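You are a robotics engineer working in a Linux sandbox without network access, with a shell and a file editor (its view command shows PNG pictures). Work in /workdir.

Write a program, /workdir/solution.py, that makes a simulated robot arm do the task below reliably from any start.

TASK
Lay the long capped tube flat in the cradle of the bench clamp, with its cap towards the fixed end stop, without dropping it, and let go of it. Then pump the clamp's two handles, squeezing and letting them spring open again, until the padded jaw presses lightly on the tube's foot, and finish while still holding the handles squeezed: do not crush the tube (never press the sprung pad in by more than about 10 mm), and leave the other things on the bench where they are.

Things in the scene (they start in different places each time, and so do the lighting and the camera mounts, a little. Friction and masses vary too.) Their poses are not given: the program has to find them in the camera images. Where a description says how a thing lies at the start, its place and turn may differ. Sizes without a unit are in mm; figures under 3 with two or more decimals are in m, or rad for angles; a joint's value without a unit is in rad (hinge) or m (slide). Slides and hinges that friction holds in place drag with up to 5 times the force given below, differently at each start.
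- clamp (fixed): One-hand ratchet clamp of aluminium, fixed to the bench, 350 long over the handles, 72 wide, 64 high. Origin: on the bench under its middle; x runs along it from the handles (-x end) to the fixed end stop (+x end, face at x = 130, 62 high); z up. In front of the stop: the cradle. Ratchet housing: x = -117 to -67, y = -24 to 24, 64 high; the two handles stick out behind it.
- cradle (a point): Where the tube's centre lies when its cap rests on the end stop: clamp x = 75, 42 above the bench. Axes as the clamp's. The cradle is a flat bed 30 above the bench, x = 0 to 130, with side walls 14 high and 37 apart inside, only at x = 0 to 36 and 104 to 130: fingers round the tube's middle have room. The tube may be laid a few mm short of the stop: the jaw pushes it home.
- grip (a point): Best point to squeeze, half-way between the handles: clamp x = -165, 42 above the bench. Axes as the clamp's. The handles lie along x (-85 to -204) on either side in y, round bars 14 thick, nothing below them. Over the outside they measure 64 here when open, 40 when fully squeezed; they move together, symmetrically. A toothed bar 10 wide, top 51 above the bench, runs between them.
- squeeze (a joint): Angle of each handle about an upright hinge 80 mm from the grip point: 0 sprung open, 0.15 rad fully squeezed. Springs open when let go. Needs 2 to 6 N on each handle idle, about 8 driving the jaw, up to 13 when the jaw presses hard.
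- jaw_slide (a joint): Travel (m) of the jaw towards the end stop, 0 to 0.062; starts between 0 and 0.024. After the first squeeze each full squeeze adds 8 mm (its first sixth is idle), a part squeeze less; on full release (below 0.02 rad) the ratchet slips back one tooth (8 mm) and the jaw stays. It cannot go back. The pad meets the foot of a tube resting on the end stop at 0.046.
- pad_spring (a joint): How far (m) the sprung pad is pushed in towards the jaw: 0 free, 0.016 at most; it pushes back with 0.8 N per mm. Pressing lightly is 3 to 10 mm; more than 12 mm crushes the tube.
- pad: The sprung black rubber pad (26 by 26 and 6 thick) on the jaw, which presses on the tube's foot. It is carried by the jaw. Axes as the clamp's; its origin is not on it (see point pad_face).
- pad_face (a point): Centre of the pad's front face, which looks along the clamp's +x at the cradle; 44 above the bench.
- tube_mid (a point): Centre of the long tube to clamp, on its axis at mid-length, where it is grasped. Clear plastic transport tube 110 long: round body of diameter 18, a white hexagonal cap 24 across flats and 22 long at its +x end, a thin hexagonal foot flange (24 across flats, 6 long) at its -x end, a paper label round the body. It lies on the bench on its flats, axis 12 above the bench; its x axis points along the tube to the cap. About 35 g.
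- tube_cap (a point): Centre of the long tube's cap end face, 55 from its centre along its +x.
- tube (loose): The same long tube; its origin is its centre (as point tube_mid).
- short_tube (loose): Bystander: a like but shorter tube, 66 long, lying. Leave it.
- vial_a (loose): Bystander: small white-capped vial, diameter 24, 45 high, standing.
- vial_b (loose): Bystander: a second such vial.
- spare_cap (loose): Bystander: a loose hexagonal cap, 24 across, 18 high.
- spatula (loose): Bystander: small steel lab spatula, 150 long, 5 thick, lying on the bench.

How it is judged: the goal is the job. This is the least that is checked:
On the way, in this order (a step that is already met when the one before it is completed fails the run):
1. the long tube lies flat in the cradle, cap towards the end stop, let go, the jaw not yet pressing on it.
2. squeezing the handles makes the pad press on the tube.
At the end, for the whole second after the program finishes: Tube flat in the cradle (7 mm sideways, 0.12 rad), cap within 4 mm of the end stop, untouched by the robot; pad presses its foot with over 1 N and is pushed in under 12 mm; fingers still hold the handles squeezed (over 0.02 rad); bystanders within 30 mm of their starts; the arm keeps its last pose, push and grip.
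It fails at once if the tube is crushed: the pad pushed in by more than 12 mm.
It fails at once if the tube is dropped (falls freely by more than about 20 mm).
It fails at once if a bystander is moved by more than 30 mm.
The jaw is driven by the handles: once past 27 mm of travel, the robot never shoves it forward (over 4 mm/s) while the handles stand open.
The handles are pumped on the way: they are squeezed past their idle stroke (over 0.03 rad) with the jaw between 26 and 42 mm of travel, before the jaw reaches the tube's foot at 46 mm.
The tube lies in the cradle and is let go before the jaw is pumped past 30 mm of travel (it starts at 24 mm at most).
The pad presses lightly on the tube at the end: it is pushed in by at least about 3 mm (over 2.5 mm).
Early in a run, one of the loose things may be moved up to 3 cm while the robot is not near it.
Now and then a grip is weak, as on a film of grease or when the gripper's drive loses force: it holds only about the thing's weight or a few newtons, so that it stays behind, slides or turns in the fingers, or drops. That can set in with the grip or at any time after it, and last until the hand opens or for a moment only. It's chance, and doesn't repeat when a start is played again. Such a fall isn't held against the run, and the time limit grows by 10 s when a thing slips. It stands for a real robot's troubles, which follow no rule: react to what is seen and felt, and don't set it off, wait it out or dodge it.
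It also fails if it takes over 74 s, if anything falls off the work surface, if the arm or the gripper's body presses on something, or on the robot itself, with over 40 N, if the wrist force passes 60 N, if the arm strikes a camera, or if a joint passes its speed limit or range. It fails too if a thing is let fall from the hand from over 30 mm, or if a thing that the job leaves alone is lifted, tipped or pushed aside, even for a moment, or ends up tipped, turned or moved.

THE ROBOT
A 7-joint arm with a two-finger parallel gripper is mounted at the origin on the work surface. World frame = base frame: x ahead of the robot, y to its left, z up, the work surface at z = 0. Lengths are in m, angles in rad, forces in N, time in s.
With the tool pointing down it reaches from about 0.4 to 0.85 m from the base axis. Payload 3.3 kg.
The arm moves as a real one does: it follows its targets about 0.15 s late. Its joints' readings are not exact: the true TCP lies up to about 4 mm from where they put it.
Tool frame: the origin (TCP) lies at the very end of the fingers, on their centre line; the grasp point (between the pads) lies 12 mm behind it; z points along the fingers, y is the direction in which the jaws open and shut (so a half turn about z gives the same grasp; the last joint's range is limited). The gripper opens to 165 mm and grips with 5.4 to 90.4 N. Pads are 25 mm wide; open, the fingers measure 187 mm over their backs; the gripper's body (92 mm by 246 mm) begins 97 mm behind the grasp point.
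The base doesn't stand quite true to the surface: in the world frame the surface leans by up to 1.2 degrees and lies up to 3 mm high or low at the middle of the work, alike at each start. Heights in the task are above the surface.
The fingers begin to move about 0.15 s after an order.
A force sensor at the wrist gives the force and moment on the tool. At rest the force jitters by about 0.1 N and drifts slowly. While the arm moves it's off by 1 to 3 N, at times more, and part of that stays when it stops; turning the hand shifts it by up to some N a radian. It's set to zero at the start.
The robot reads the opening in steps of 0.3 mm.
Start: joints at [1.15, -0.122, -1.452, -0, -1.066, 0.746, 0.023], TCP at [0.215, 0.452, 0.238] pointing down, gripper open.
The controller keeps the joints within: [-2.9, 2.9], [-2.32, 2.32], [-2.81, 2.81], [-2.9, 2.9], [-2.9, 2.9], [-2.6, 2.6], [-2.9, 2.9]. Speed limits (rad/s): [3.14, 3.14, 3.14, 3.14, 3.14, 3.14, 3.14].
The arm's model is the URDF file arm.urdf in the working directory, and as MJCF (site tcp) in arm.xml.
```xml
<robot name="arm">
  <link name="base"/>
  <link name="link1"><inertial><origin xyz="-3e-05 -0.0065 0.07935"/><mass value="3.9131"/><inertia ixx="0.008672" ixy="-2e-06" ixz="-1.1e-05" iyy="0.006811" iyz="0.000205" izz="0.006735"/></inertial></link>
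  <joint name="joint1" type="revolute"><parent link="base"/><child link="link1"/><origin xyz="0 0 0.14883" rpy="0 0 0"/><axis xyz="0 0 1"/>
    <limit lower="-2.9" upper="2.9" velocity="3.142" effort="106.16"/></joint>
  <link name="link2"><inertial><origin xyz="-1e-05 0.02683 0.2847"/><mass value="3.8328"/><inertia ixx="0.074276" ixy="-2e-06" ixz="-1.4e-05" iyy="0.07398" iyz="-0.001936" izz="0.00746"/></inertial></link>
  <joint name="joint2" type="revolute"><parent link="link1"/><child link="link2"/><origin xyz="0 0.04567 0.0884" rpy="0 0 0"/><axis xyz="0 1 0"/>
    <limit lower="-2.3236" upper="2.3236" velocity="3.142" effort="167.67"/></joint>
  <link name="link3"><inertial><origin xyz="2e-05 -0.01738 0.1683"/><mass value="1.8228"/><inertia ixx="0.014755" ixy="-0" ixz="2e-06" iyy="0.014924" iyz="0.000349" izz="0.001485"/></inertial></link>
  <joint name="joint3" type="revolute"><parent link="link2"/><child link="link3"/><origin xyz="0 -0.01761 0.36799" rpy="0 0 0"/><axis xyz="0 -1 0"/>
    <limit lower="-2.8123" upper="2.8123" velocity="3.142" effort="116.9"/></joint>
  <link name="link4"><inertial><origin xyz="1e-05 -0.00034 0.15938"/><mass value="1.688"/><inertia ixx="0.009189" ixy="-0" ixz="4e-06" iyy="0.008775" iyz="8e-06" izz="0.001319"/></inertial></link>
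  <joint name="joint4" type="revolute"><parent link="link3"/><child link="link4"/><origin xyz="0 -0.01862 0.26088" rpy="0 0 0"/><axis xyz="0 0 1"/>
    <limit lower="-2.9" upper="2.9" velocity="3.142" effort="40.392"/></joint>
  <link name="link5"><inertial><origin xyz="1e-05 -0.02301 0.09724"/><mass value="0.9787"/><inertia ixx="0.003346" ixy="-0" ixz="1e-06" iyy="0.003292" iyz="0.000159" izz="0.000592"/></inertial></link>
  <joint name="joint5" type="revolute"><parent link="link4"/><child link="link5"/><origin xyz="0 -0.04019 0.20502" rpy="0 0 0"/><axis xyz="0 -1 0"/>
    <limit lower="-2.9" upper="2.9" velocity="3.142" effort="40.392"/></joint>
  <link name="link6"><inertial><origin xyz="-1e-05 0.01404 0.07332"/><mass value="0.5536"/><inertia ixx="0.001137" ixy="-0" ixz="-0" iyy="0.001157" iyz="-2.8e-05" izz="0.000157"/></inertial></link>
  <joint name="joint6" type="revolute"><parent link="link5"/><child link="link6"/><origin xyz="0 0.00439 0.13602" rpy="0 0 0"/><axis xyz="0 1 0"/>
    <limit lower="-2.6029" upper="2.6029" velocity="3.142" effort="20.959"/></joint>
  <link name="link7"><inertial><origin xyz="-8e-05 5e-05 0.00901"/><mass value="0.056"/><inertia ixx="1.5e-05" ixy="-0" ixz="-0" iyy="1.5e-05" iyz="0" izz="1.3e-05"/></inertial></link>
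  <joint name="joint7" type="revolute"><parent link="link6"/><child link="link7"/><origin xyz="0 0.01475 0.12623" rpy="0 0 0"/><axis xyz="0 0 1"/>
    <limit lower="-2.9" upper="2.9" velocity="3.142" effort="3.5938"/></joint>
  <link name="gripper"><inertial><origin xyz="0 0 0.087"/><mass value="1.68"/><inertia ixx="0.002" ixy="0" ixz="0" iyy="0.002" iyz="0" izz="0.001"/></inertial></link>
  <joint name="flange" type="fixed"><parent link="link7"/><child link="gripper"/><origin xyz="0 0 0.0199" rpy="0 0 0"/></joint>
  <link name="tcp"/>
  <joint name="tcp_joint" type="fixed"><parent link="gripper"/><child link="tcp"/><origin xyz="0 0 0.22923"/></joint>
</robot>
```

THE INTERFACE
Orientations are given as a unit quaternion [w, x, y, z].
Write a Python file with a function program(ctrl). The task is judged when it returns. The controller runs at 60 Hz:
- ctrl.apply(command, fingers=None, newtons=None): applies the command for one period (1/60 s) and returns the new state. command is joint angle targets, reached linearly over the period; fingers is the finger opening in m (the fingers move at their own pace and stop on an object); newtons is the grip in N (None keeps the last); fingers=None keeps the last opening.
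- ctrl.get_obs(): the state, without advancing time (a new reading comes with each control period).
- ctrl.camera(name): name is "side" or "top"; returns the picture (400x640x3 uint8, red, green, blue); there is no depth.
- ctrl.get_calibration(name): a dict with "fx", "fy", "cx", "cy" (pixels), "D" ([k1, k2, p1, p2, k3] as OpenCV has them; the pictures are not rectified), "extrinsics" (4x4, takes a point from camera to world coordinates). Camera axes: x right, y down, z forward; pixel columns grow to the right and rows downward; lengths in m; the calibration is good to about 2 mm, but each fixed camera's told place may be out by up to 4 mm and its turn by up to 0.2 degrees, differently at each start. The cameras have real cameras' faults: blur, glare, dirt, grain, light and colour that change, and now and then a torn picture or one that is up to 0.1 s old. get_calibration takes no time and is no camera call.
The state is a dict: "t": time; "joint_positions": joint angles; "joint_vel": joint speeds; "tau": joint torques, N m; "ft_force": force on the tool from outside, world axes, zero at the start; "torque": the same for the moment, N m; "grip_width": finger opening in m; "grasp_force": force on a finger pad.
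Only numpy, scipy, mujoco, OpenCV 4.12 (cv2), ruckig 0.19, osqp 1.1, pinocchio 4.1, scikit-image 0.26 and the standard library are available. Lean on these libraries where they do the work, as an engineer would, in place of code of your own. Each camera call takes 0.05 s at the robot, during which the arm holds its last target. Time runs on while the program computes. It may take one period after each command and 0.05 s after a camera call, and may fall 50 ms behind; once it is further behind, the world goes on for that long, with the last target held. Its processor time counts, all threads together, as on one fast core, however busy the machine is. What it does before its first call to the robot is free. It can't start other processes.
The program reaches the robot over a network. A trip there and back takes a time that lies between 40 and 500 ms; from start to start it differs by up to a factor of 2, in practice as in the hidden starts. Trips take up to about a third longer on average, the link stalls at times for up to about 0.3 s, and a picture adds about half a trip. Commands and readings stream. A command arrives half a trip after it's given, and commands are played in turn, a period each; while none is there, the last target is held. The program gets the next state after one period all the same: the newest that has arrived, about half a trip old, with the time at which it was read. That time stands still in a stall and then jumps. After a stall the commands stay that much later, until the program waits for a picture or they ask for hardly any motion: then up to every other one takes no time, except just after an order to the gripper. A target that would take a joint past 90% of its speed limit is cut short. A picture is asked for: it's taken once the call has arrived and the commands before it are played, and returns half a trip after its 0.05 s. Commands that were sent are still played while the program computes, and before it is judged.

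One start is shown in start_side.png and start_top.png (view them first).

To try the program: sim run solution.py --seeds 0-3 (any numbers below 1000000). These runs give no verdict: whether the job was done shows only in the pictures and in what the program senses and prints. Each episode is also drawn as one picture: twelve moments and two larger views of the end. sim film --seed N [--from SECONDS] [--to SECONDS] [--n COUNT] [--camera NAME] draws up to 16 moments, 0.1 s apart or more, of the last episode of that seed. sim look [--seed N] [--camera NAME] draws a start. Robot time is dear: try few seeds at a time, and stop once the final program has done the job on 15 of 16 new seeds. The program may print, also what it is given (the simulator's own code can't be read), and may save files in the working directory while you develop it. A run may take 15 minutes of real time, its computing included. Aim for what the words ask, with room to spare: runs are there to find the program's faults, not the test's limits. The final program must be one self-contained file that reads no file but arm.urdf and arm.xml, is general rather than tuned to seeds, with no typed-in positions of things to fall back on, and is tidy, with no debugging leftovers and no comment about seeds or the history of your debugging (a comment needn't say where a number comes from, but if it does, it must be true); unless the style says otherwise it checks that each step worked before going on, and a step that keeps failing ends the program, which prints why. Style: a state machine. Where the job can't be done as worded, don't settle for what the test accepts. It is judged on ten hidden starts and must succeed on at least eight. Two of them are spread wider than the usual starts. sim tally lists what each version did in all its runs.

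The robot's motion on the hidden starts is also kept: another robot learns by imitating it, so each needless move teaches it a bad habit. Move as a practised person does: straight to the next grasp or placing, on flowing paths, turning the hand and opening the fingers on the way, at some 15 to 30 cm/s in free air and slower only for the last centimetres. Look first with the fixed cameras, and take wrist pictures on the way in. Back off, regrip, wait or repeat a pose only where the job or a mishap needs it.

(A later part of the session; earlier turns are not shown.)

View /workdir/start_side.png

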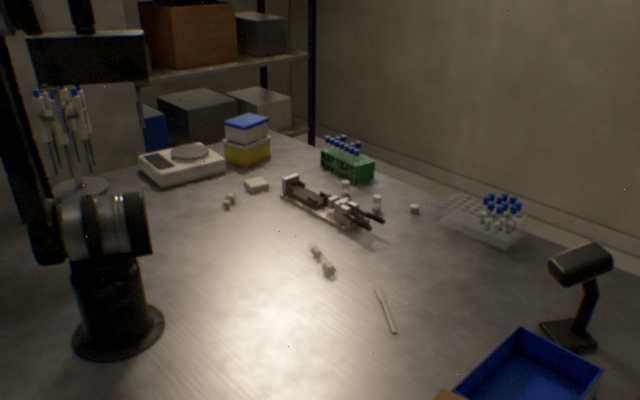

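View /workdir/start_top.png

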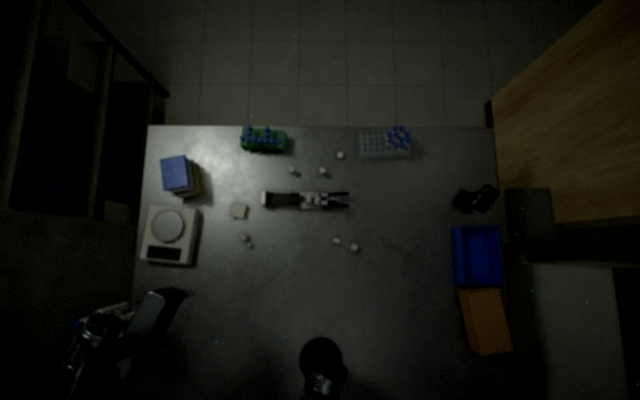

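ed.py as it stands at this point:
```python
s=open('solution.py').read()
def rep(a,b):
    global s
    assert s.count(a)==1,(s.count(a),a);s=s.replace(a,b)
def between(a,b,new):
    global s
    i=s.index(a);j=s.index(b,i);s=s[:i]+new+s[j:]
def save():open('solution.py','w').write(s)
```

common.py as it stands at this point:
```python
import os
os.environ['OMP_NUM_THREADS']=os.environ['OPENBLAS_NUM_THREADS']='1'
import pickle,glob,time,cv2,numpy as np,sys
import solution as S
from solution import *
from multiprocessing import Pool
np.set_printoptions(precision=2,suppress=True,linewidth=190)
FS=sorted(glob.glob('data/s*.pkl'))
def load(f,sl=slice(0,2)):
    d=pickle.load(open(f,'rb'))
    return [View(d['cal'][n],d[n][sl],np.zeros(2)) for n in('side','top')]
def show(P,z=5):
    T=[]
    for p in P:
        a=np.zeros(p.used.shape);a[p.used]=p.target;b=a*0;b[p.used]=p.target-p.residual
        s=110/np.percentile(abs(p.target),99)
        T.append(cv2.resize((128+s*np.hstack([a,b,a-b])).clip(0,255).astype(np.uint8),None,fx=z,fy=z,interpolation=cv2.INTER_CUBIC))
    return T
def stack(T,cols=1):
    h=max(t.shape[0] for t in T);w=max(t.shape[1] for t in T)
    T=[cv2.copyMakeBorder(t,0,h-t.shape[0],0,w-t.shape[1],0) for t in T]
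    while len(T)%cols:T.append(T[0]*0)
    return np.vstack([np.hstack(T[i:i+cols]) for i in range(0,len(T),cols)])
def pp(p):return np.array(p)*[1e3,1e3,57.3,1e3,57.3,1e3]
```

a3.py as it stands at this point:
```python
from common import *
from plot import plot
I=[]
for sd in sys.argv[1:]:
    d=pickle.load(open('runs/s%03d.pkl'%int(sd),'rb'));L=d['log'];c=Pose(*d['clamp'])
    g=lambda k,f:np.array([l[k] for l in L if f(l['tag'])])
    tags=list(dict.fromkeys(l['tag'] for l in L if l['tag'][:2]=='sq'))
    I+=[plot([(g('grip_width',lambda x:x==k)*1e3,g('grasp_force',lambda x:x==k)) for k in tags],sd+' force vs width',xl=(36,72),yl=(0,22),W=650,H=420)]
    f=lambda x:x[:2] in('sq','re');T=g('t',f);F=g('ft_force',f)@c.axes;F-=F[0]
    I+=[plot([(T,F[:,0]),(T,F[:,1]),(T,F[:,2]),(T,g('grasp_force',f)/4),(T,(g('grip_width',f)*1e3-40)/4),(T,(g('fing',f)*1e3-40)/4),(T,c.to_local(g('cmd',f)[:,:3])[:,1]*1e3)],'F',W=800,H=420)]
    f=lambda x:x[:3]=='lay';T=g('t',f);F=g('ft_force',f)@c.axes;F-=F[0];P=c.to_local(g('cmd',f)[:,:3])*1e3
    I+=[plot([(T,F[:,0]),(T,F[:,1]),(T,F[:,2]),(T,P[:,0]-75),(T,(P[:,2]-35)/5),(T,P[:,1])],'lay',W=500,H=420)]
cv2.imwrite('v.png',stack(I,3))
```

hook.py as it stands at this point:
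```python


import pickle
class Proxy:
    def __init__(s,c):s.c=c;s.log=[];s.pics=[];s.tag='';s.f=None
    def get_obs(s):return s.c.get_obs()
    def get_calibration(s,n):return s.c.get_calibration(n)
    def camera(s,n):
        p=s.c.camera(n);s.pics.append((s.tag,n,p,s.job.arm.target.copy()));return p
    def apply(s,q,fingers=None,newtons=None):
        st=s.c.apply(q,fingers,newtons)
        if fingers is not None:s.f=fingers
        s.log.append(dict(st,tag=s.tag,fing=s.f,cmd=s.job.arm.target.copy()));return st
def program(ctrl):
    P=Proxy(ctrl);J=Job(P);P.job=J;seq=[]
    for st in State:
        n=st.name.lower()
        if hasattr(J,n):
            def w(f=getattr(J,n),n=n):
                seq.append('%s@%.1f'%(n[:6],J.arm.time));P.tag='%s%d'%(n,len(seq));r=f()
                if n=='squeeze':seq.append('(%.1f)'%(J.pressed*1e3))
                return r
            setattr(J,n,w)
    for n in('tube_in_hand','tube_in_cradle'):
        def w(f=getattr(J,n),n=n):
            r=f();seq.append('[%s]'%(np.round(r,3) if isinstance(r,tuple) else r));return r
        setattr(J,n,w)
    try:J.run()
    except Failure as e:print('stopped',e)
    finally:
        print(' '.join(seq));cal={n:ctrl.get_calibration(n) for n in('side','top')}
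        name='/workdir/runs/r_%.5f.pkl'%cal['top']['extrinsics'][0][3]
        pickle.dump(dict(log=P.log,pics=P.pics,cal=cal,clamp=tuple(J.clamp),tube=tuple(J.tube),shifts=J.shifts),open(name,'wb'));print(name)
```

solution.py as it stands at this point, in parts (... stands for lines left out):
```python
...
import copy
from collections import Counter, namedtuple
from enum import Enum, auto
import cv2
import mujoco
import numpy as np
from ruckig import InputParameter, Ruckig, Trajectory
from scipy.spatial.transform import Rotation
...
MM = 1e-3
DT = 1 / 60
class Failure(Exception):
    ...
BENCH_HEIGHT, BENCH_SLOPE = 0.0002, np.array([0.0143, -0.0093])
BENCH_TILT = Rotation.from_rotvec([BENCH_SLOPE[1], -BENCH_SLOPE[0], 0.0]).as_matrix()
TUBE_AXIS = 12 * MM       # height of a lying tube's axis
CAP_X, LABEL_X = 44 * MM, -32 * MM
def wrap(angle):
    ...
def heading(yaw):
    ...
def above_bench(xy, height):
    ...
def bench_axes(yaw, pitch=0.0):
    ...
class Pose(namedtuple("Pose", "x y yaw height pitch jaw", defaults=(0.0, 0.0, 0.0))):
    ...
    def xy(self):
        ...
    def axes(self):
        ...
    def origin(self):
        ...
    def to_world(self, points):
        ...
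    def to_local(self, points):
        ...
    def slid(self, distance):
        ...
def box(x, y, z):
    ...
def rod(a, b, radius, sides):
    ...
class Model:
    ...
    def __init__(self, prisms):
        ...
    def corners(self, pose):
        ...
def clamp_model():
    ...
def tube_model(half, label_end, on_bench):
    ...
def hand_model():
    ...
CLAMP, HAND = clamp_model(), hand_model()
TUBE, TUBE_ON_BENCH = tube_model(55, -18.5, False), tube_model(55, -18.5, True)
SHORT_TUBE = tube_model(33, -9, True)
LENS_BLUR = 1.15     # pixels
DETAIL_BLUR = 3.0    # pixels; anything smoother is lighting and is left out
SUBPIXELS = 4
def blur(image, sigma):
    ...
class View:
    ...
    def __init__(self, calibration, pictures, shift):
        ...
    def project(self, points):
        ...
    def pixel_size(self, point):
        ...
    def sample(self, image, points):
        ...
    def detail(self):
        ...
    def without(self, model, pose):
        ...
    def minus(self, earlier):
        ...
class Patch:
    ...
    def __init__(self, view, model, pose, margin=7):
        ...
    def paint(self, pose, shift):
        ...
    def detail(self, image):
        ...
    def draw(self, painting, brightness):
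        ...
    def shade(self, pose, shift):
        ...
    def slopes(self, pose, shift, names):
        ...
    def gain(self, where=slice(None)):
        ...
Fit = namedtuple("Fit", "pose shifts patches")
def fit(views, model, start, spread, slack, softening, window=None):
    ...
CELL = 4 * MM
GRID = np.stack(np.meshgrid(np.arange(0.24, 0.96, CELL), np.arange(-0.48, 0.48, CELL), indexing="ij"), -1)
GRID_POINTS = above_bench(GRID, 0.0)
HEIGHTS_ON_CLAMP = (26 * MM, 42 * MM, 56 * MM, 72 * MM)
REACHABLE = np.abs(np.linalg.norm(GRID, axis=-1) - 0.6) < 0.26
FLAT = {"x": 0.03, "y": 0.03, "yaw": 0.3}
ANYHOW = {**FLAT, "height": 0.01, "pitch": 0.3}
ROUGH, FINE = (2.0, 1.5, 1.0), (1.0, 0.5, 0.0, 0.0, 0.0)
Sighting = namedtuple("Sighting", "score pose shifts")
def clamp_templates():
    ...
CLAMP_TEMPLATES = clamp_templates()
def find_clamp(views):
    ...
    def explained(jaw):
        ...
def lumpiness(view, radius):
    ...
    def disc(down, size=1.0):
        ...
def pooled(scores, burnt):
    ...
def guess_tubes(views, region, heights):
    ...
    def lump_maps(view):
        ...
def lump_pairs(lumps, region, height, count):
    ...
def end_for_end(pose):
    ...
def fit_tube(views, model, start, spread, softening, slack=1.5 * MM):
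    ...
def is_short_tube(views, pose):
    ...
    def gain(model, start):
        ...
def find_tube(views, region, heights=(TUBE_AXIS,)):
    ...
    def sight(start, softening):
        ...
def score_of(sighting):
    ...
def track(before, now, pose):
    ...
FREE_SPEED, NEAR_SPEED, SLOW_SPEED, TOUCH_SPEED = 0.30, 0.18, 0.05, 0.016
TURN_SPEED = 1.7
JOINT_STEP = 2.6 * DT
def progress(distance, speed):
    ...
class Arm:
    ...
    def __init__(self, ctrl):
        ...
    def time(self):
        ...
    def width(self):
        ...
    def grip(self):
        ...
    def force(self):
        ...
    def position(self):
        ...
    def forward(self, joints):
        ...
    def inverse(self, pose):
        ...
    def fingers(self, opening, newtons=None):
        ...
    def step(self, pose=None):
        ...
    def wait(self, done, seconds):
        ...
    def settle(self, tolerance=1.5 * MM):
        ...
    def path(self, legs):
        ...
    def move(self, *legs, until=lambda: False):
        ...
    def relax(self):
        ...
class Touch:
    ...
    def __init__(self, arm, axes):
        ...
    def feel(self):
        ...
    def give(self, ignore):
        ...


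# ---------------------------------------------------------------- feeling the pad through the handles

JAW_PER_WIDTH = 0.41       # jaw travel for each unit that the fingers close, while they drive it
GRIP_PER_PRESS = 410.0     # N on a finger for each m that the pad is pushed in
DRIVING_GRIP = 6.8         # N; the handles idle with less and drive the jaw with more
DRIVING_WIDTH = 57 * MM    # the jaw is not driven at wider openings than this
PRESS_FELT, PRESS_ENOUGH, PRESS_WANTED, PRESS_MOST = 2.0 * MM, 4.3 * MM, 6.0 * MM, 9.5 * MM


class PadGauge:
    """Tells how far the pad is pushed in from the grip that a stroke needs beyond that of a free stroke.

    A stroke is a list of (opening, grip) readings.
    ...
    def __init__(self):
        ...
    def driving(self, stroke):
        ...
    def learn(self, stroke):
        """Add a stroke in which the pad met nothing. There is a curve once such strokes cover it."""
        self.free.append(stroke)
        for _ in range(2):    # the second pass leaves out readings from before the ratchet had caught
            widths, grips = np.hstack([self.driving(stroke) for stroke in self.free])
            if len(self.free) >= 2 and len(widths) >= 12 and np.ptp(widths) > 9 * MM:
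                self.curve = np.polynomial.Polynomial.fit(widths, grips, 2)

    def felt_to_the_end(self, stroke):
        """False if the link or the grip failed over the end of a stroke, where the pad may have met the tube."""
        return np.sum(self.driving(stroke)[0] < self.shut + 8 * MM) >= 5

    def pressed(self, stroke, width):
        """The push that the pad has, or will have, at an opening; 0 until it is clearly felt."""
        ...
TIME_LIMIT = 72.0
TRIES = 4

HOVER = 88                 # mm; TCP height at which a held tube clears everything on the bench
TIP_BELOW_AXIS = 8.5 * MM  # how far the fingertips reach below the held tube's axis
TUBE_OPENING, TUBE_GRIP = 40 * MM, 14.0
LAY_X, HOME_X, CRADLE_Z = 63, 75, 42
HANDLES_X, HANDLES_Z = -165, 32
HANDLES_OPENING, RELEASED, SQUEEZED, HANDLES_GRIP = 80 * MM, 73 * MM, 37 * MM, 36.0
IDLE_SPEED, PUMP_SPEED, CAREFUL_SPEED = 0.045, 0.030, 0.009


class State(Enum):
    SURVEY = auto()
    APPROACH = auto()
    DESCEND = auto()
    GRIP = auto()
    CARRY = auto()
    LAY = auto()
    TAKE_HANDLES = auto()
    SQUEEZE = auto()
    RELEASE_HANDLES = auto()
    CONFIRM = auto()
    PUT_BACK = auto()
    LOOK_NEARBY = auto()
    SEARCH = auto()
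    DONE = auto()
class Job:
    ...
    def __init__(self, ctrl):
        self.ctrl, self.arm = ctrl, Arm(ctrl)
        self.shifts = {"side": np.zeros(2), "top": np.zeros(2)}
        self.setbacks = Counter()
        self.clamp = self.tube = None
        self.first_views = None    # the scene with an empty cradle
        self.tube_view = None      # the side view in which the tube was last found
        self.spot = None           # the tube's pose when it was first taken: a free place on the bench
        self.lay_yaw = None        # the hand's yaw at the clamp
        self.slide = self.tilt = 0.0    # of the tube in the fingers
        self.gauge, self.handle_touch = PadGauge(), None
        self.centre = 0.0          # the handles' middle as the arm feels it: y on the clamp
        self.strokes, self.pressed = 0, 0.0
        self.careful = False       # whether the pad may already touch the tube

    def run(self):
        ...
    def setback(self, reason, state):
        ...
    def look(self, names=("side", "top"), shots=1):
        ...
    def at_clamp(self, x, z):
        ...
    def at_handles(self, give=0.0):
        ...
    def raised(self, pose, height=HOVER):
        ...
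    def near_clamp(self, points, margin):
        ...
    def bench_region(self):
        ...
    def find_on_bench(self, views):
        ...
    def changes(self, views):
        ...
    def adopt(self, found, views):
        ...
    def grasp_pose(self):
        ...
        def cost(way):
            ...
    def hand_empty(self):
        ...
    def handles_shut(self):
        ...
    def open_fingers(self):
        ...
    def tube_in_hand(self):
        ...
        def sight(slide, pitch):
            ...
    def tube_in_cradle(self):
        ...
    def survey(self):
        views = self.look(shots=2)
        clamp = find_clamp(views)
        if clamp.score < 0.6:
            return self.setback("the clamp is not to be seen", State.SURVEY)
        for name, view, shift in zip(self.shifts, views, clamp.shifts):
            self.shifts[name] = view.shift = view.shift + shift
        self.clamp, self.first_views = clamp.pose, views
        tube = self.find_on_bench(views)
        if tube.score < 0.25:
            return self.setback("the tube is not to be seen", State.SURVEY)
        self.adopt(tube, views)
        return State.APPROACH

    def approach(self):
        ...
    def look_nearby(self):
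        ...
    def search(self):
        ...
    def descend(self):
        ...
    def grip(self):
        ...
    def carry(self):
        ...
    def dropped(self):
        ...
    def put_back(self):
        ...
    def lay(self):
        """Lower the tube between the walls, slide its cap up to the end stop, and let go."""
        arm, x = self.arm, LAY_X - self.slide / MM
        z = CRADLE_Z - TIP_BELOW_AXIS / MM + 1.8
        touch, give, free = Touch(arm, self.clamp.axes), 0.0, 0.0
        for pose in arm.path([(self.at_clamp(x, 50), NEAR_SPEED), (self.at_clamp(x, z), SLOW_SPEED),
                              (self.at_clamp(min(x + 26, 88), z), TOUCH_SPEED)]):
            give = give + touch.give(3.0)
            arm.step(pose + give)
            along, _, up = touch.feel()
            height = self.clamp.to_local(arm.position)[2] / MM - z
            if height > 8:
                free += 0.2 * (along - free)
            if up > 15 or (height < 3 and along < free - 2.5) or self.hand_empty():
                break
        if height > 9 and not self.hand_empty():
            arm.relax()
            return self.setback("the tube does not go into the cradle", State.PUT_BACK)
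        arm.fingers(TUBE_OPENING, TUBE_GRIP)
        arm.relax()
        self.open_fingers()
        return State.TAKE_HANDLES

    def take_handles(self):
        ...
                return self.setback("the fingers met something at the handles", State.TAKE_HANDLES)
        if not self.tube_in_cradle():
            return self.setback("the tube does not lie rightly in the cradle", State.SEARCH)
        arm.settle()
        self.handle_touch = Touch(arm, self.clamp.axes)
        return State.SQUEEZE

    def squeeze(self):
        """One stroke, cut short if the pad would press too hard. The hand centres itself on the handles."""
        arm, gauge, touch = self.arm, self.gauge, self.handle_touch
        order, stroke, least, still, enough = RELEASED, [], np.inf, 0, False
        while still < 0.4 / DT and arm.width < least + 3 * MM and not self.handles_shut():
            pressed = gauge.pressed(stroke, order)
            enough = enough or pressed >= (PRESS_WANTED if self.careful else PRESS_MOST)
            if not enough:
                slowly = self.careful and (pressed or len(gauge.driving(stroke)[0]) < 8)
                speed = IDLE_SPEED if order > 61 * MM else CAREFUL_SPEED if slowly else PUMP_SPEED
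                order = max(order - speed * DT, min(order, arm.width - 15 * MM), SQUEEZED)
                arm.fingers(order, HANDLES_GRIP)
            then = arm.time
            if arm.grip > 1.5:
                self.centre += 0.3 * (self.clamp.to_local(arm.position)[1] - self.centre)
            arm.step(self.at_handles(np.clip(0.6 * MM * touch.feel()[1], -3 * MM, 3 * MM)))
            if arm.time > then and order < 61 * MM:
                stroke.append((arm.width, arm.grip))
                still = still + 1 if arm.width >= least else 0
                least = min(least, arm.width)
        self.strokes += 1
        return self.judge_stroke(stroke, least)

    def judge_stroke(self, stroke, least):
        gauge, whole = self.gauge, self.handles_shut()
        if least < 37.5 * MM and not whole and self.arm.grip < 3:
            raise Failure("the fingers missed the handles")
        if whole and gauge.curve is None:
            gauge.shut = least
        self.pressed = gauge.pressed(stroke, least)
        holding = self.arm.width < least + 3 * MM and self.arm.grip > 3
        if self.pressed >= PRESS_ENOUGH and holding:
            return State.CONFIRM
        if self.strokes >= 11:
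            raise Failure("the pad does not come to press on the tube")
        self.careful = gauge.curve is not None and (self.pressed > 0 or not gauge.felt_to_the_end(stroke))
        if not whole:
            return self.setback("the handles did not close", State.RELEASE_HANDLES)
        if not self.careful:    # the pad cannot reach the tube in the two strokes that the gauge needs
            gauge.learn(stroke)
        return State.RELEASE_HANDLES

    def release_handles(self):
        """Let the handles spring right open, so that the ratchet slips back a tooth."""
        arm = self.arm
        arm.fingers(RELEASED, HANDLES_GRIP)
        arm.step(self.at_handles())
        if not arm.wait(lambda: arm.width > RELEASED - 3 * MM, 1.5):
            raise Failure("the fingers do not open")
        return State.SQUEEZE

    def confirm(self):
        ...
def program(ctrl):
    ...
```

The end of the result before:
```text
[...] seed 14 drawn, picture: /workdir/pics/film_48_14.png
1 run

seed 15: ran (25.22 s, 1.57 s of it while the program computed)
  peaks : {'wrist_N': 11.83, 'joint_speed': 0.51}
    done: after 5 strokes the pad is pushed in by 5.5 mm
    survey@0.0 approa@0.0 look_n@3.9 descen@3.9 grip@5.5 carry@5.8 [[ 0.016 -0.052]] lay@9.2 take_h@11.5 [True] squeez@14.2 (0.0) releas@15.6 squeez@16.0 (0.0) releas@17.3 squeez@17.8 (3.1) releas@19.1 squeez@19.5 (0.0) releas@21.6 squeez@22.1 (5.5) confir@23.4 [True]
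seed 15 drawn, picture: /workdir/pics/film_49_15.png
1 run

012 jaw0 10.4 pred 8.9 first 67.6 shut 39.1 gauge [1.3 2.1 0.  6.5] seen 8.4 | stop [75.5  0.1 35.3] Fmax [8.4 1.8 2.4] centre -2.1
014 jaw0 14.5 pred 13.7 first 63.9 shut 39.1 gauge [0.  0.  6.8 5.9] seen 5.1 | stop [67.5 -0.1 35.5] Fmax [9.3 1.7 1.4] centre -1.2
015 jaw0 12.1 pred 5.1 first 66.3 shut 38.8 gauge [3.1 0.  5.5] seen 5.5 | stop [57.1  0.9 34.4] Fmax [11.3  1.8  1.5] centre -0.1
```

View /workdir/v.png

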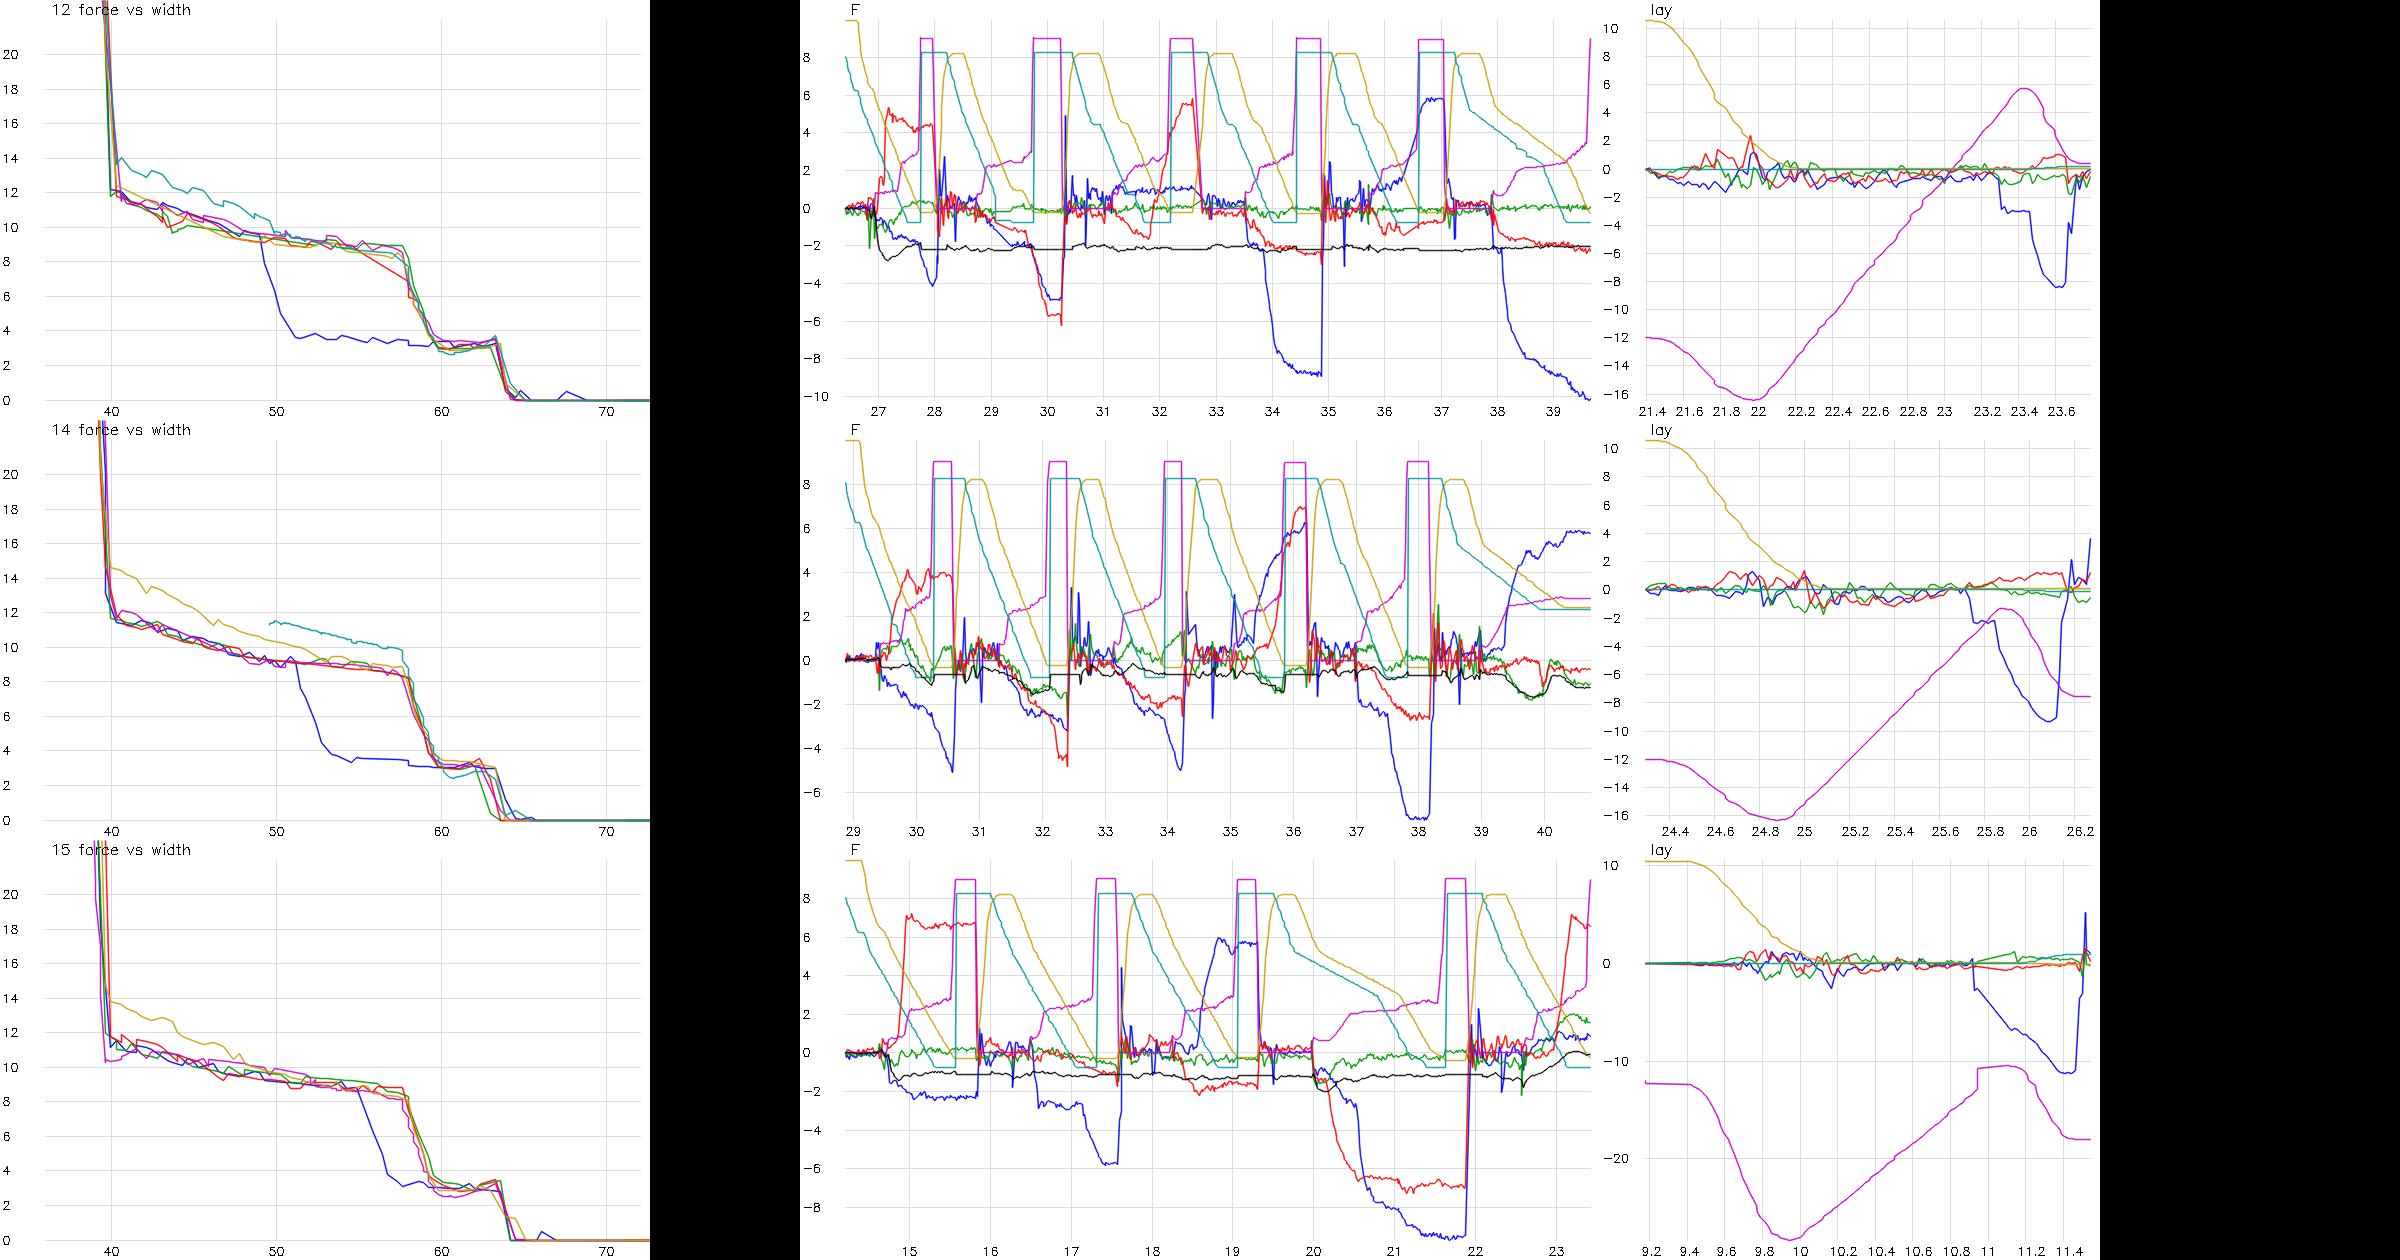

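```bash
cd /workdir; python - <<'E'
from ed import *
rep("DRIVING_WIDTH = 57","GRIP_PER_SPEED = 26.0      # N on a finger for each m/s at which the fingers close\nDRIVING_WIDTH = 57")
rep("PRESS_FELT, PRESS_ENOUGH, PRESS_WANTED, PRESS_MOST = 2.0 * MM, 4.3 * MM, 6.0 * MM, 9.5 * MM",
"JAW_STEP, JAW_AT_TUBE = 8 * MM, 46 * MM\nPRESS_FELT, PRESS_ENOUGH, PRESS_WANTED, PRESS_MOST = 2.0 * MM, 4.0 * MM, 6.0 * MM, 9.5 * MM")
rep('''    def felt_to_the_end''','''    @staticmethod
    def advance(stroke):
        """How far a stroke has driven the jaw."""
        widths, grips = np.array(stroke).T
        deepest = widths.argmin() + 1
        idle = widths[:deepest][grips[:deepest] < DRIVING_GRIP]
        return min(JAW_PER_WIDTH * (idle.min(initial=DRIVING_WIDTH + 3 * MM) - widths.min()), JAW_STEP)

    def felt_to_the_end''')
between("    def squeeze","    def release_handles",'''    def squeeze(self):
        """One stroke, cut short if the pad would press too hard. The hand centres itself on the handles."""
        arm = self.arm
        speed, limit = (CAREFUL_SPEED, PRESS_WANTED) if self.careful else (PUMP_SPEED, PRESS_MOST)
        order, stroke, least, still, enough = RELEASED, [], np.inf, 0, False
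        while still < 0.4 / DT and arm.width < least + 3 * MM and not self.handles_shut():
            idle = order > 61 * MM
            enough = enough or self.gauge.pressed(stroke, order) >= limit
            if not enough:
                order = max(order - (IDLE_SPEED if idle else speed) * DT, min(order, arm.width - MAX_LEAD), SQUEEZED)
                arm.fingers(order, HANDLES_GRIP)
            if arm.grip > 1.5:
                self.centre += 0.3 * (self.clamp.to_local(arm.position)[1] - self.centre)
            then = arm.time
            arm.step(self.at_handles(np.clip(0.6 * MM * self.handle_touch.feel()[1], -3 * MM, 3 * MM)))
            if not idle and arm.time > then:
                stroke.append((arm.width, arm.grip + GRIP_PER_SPEED * (PUMP_SPEED - speed)))
                still = still + 1 if arm.width >= least else 0
                least = min(least, arm.width)
        self.strokes += 1
        return self.judge_stroke(stroke, least)

    def judge_stroke(self, stroke, least):
        """Decide by the pad's feel, with the reckoned travel of the jaw to settle doubts."""
        arm, gauge, whole = self.arm, self.gauge, self.handles_shut()
        if not stroke or (least < SQUEEZED + MM and arm.grip < 3):
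            raise Failure("the fingers missed the handles")
        if whole and gauge.curve is None:
            gauge.shut = least
        self.jaw += gauge.advance(stroke)
        self.pressed, reckoned = gauge.pressed(stroke, least), self.jaw - JAW_AT_TUBE
        needed = PRESS_ENOUGH if reckoned > 2.5 * MM else PRESS_ENOUGH + 1.2 * MM
        if self.pressed >= needed and arm.width < least + 3 * MM and arm.grip > 3:
            return State.CONFIRM
        if self.strokes >= MOST_STROKES:
            raise Failure("the pad does not come to press on the tube")
        doubtful = self.pressed > 0 or not gauge.felt_to_the_end(stroke)
        self.careful = reckoned > 3 * MM or self.pressed >= PRESS_ENOUGH or (doubtful and reckoned > -6 * MM)
        if not whole:
            return self.setback("the handles did not close", State.RELEASE_HANDLES)
        if not self.careful:
            gauge.learn(stroke)
        return State.RELEASE_HANDLES

''')
rep("IDLE_SPEED, PUMP_SPEED, CAREFUL_SPEED = 0.045, 0.030, 0.009","IDLE_SPEED, PUMP_SPEED, CAREFUL_SPEED = 0.045, 0.030, 0.010\nMAX_LEAD = 15 * MM         # of the order to the fingers over their last reading, in case the link stalls\nMOST_STROKES = 11")
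rep("        self.strokes, self.pressed = 0, 0.0\n","        self.strokes, self.pressed = 0, 0.0\n        self.jaw = 0.0             # the jaw's travel, as first seen and then reckoned from the strokes\n")
rep("        self.clamp, self.first_views = clamp.pose, views\n","        self.clamp, self.jaw, self.first_views = clamp.pose, np.clip(clamp.pose.jaw, 0, 24 * MM), views\n")
rep('''        for pose in arm.path([(self.at_clamp(x, 50)''','''        aside = [(self.at_clamp(x, HOVER), NEAR_SPEED)] if abs(self.slide) > 8 * MM else []
        for pose in arm.path([*aside, (self.at_clamp(x, 50)''')
save()
E
sed -i "s/seq.append('(%.1f)'%(J.pressed\*1e3))/seq.append('(%.1f|%.1f)'%(J.pressed*1e3,J.jaw*1e3-46))/" hook.py
python - <<'E'
from common import *
T=[]
for s in(12,14,15):
    d=pickle.load(open('runs/s%03d.pkl'%s,'rb'))
    p=[p for p in d['pics'] if p[0][:5]=='carry'][0];v=View(d['cal']['side'],[p[2]],0);u=v.project(p[3][:3]).astype(int)
    T.append(cv2.resize(p[2][u[1]-45:u[1]+45,u[0]-50:u[0]+50,::-1],None,fx=6,fy=6,interpolation=2))
cv2.imwrite('v.png',np.hstack(T))
E
```

View /workdir/v.png

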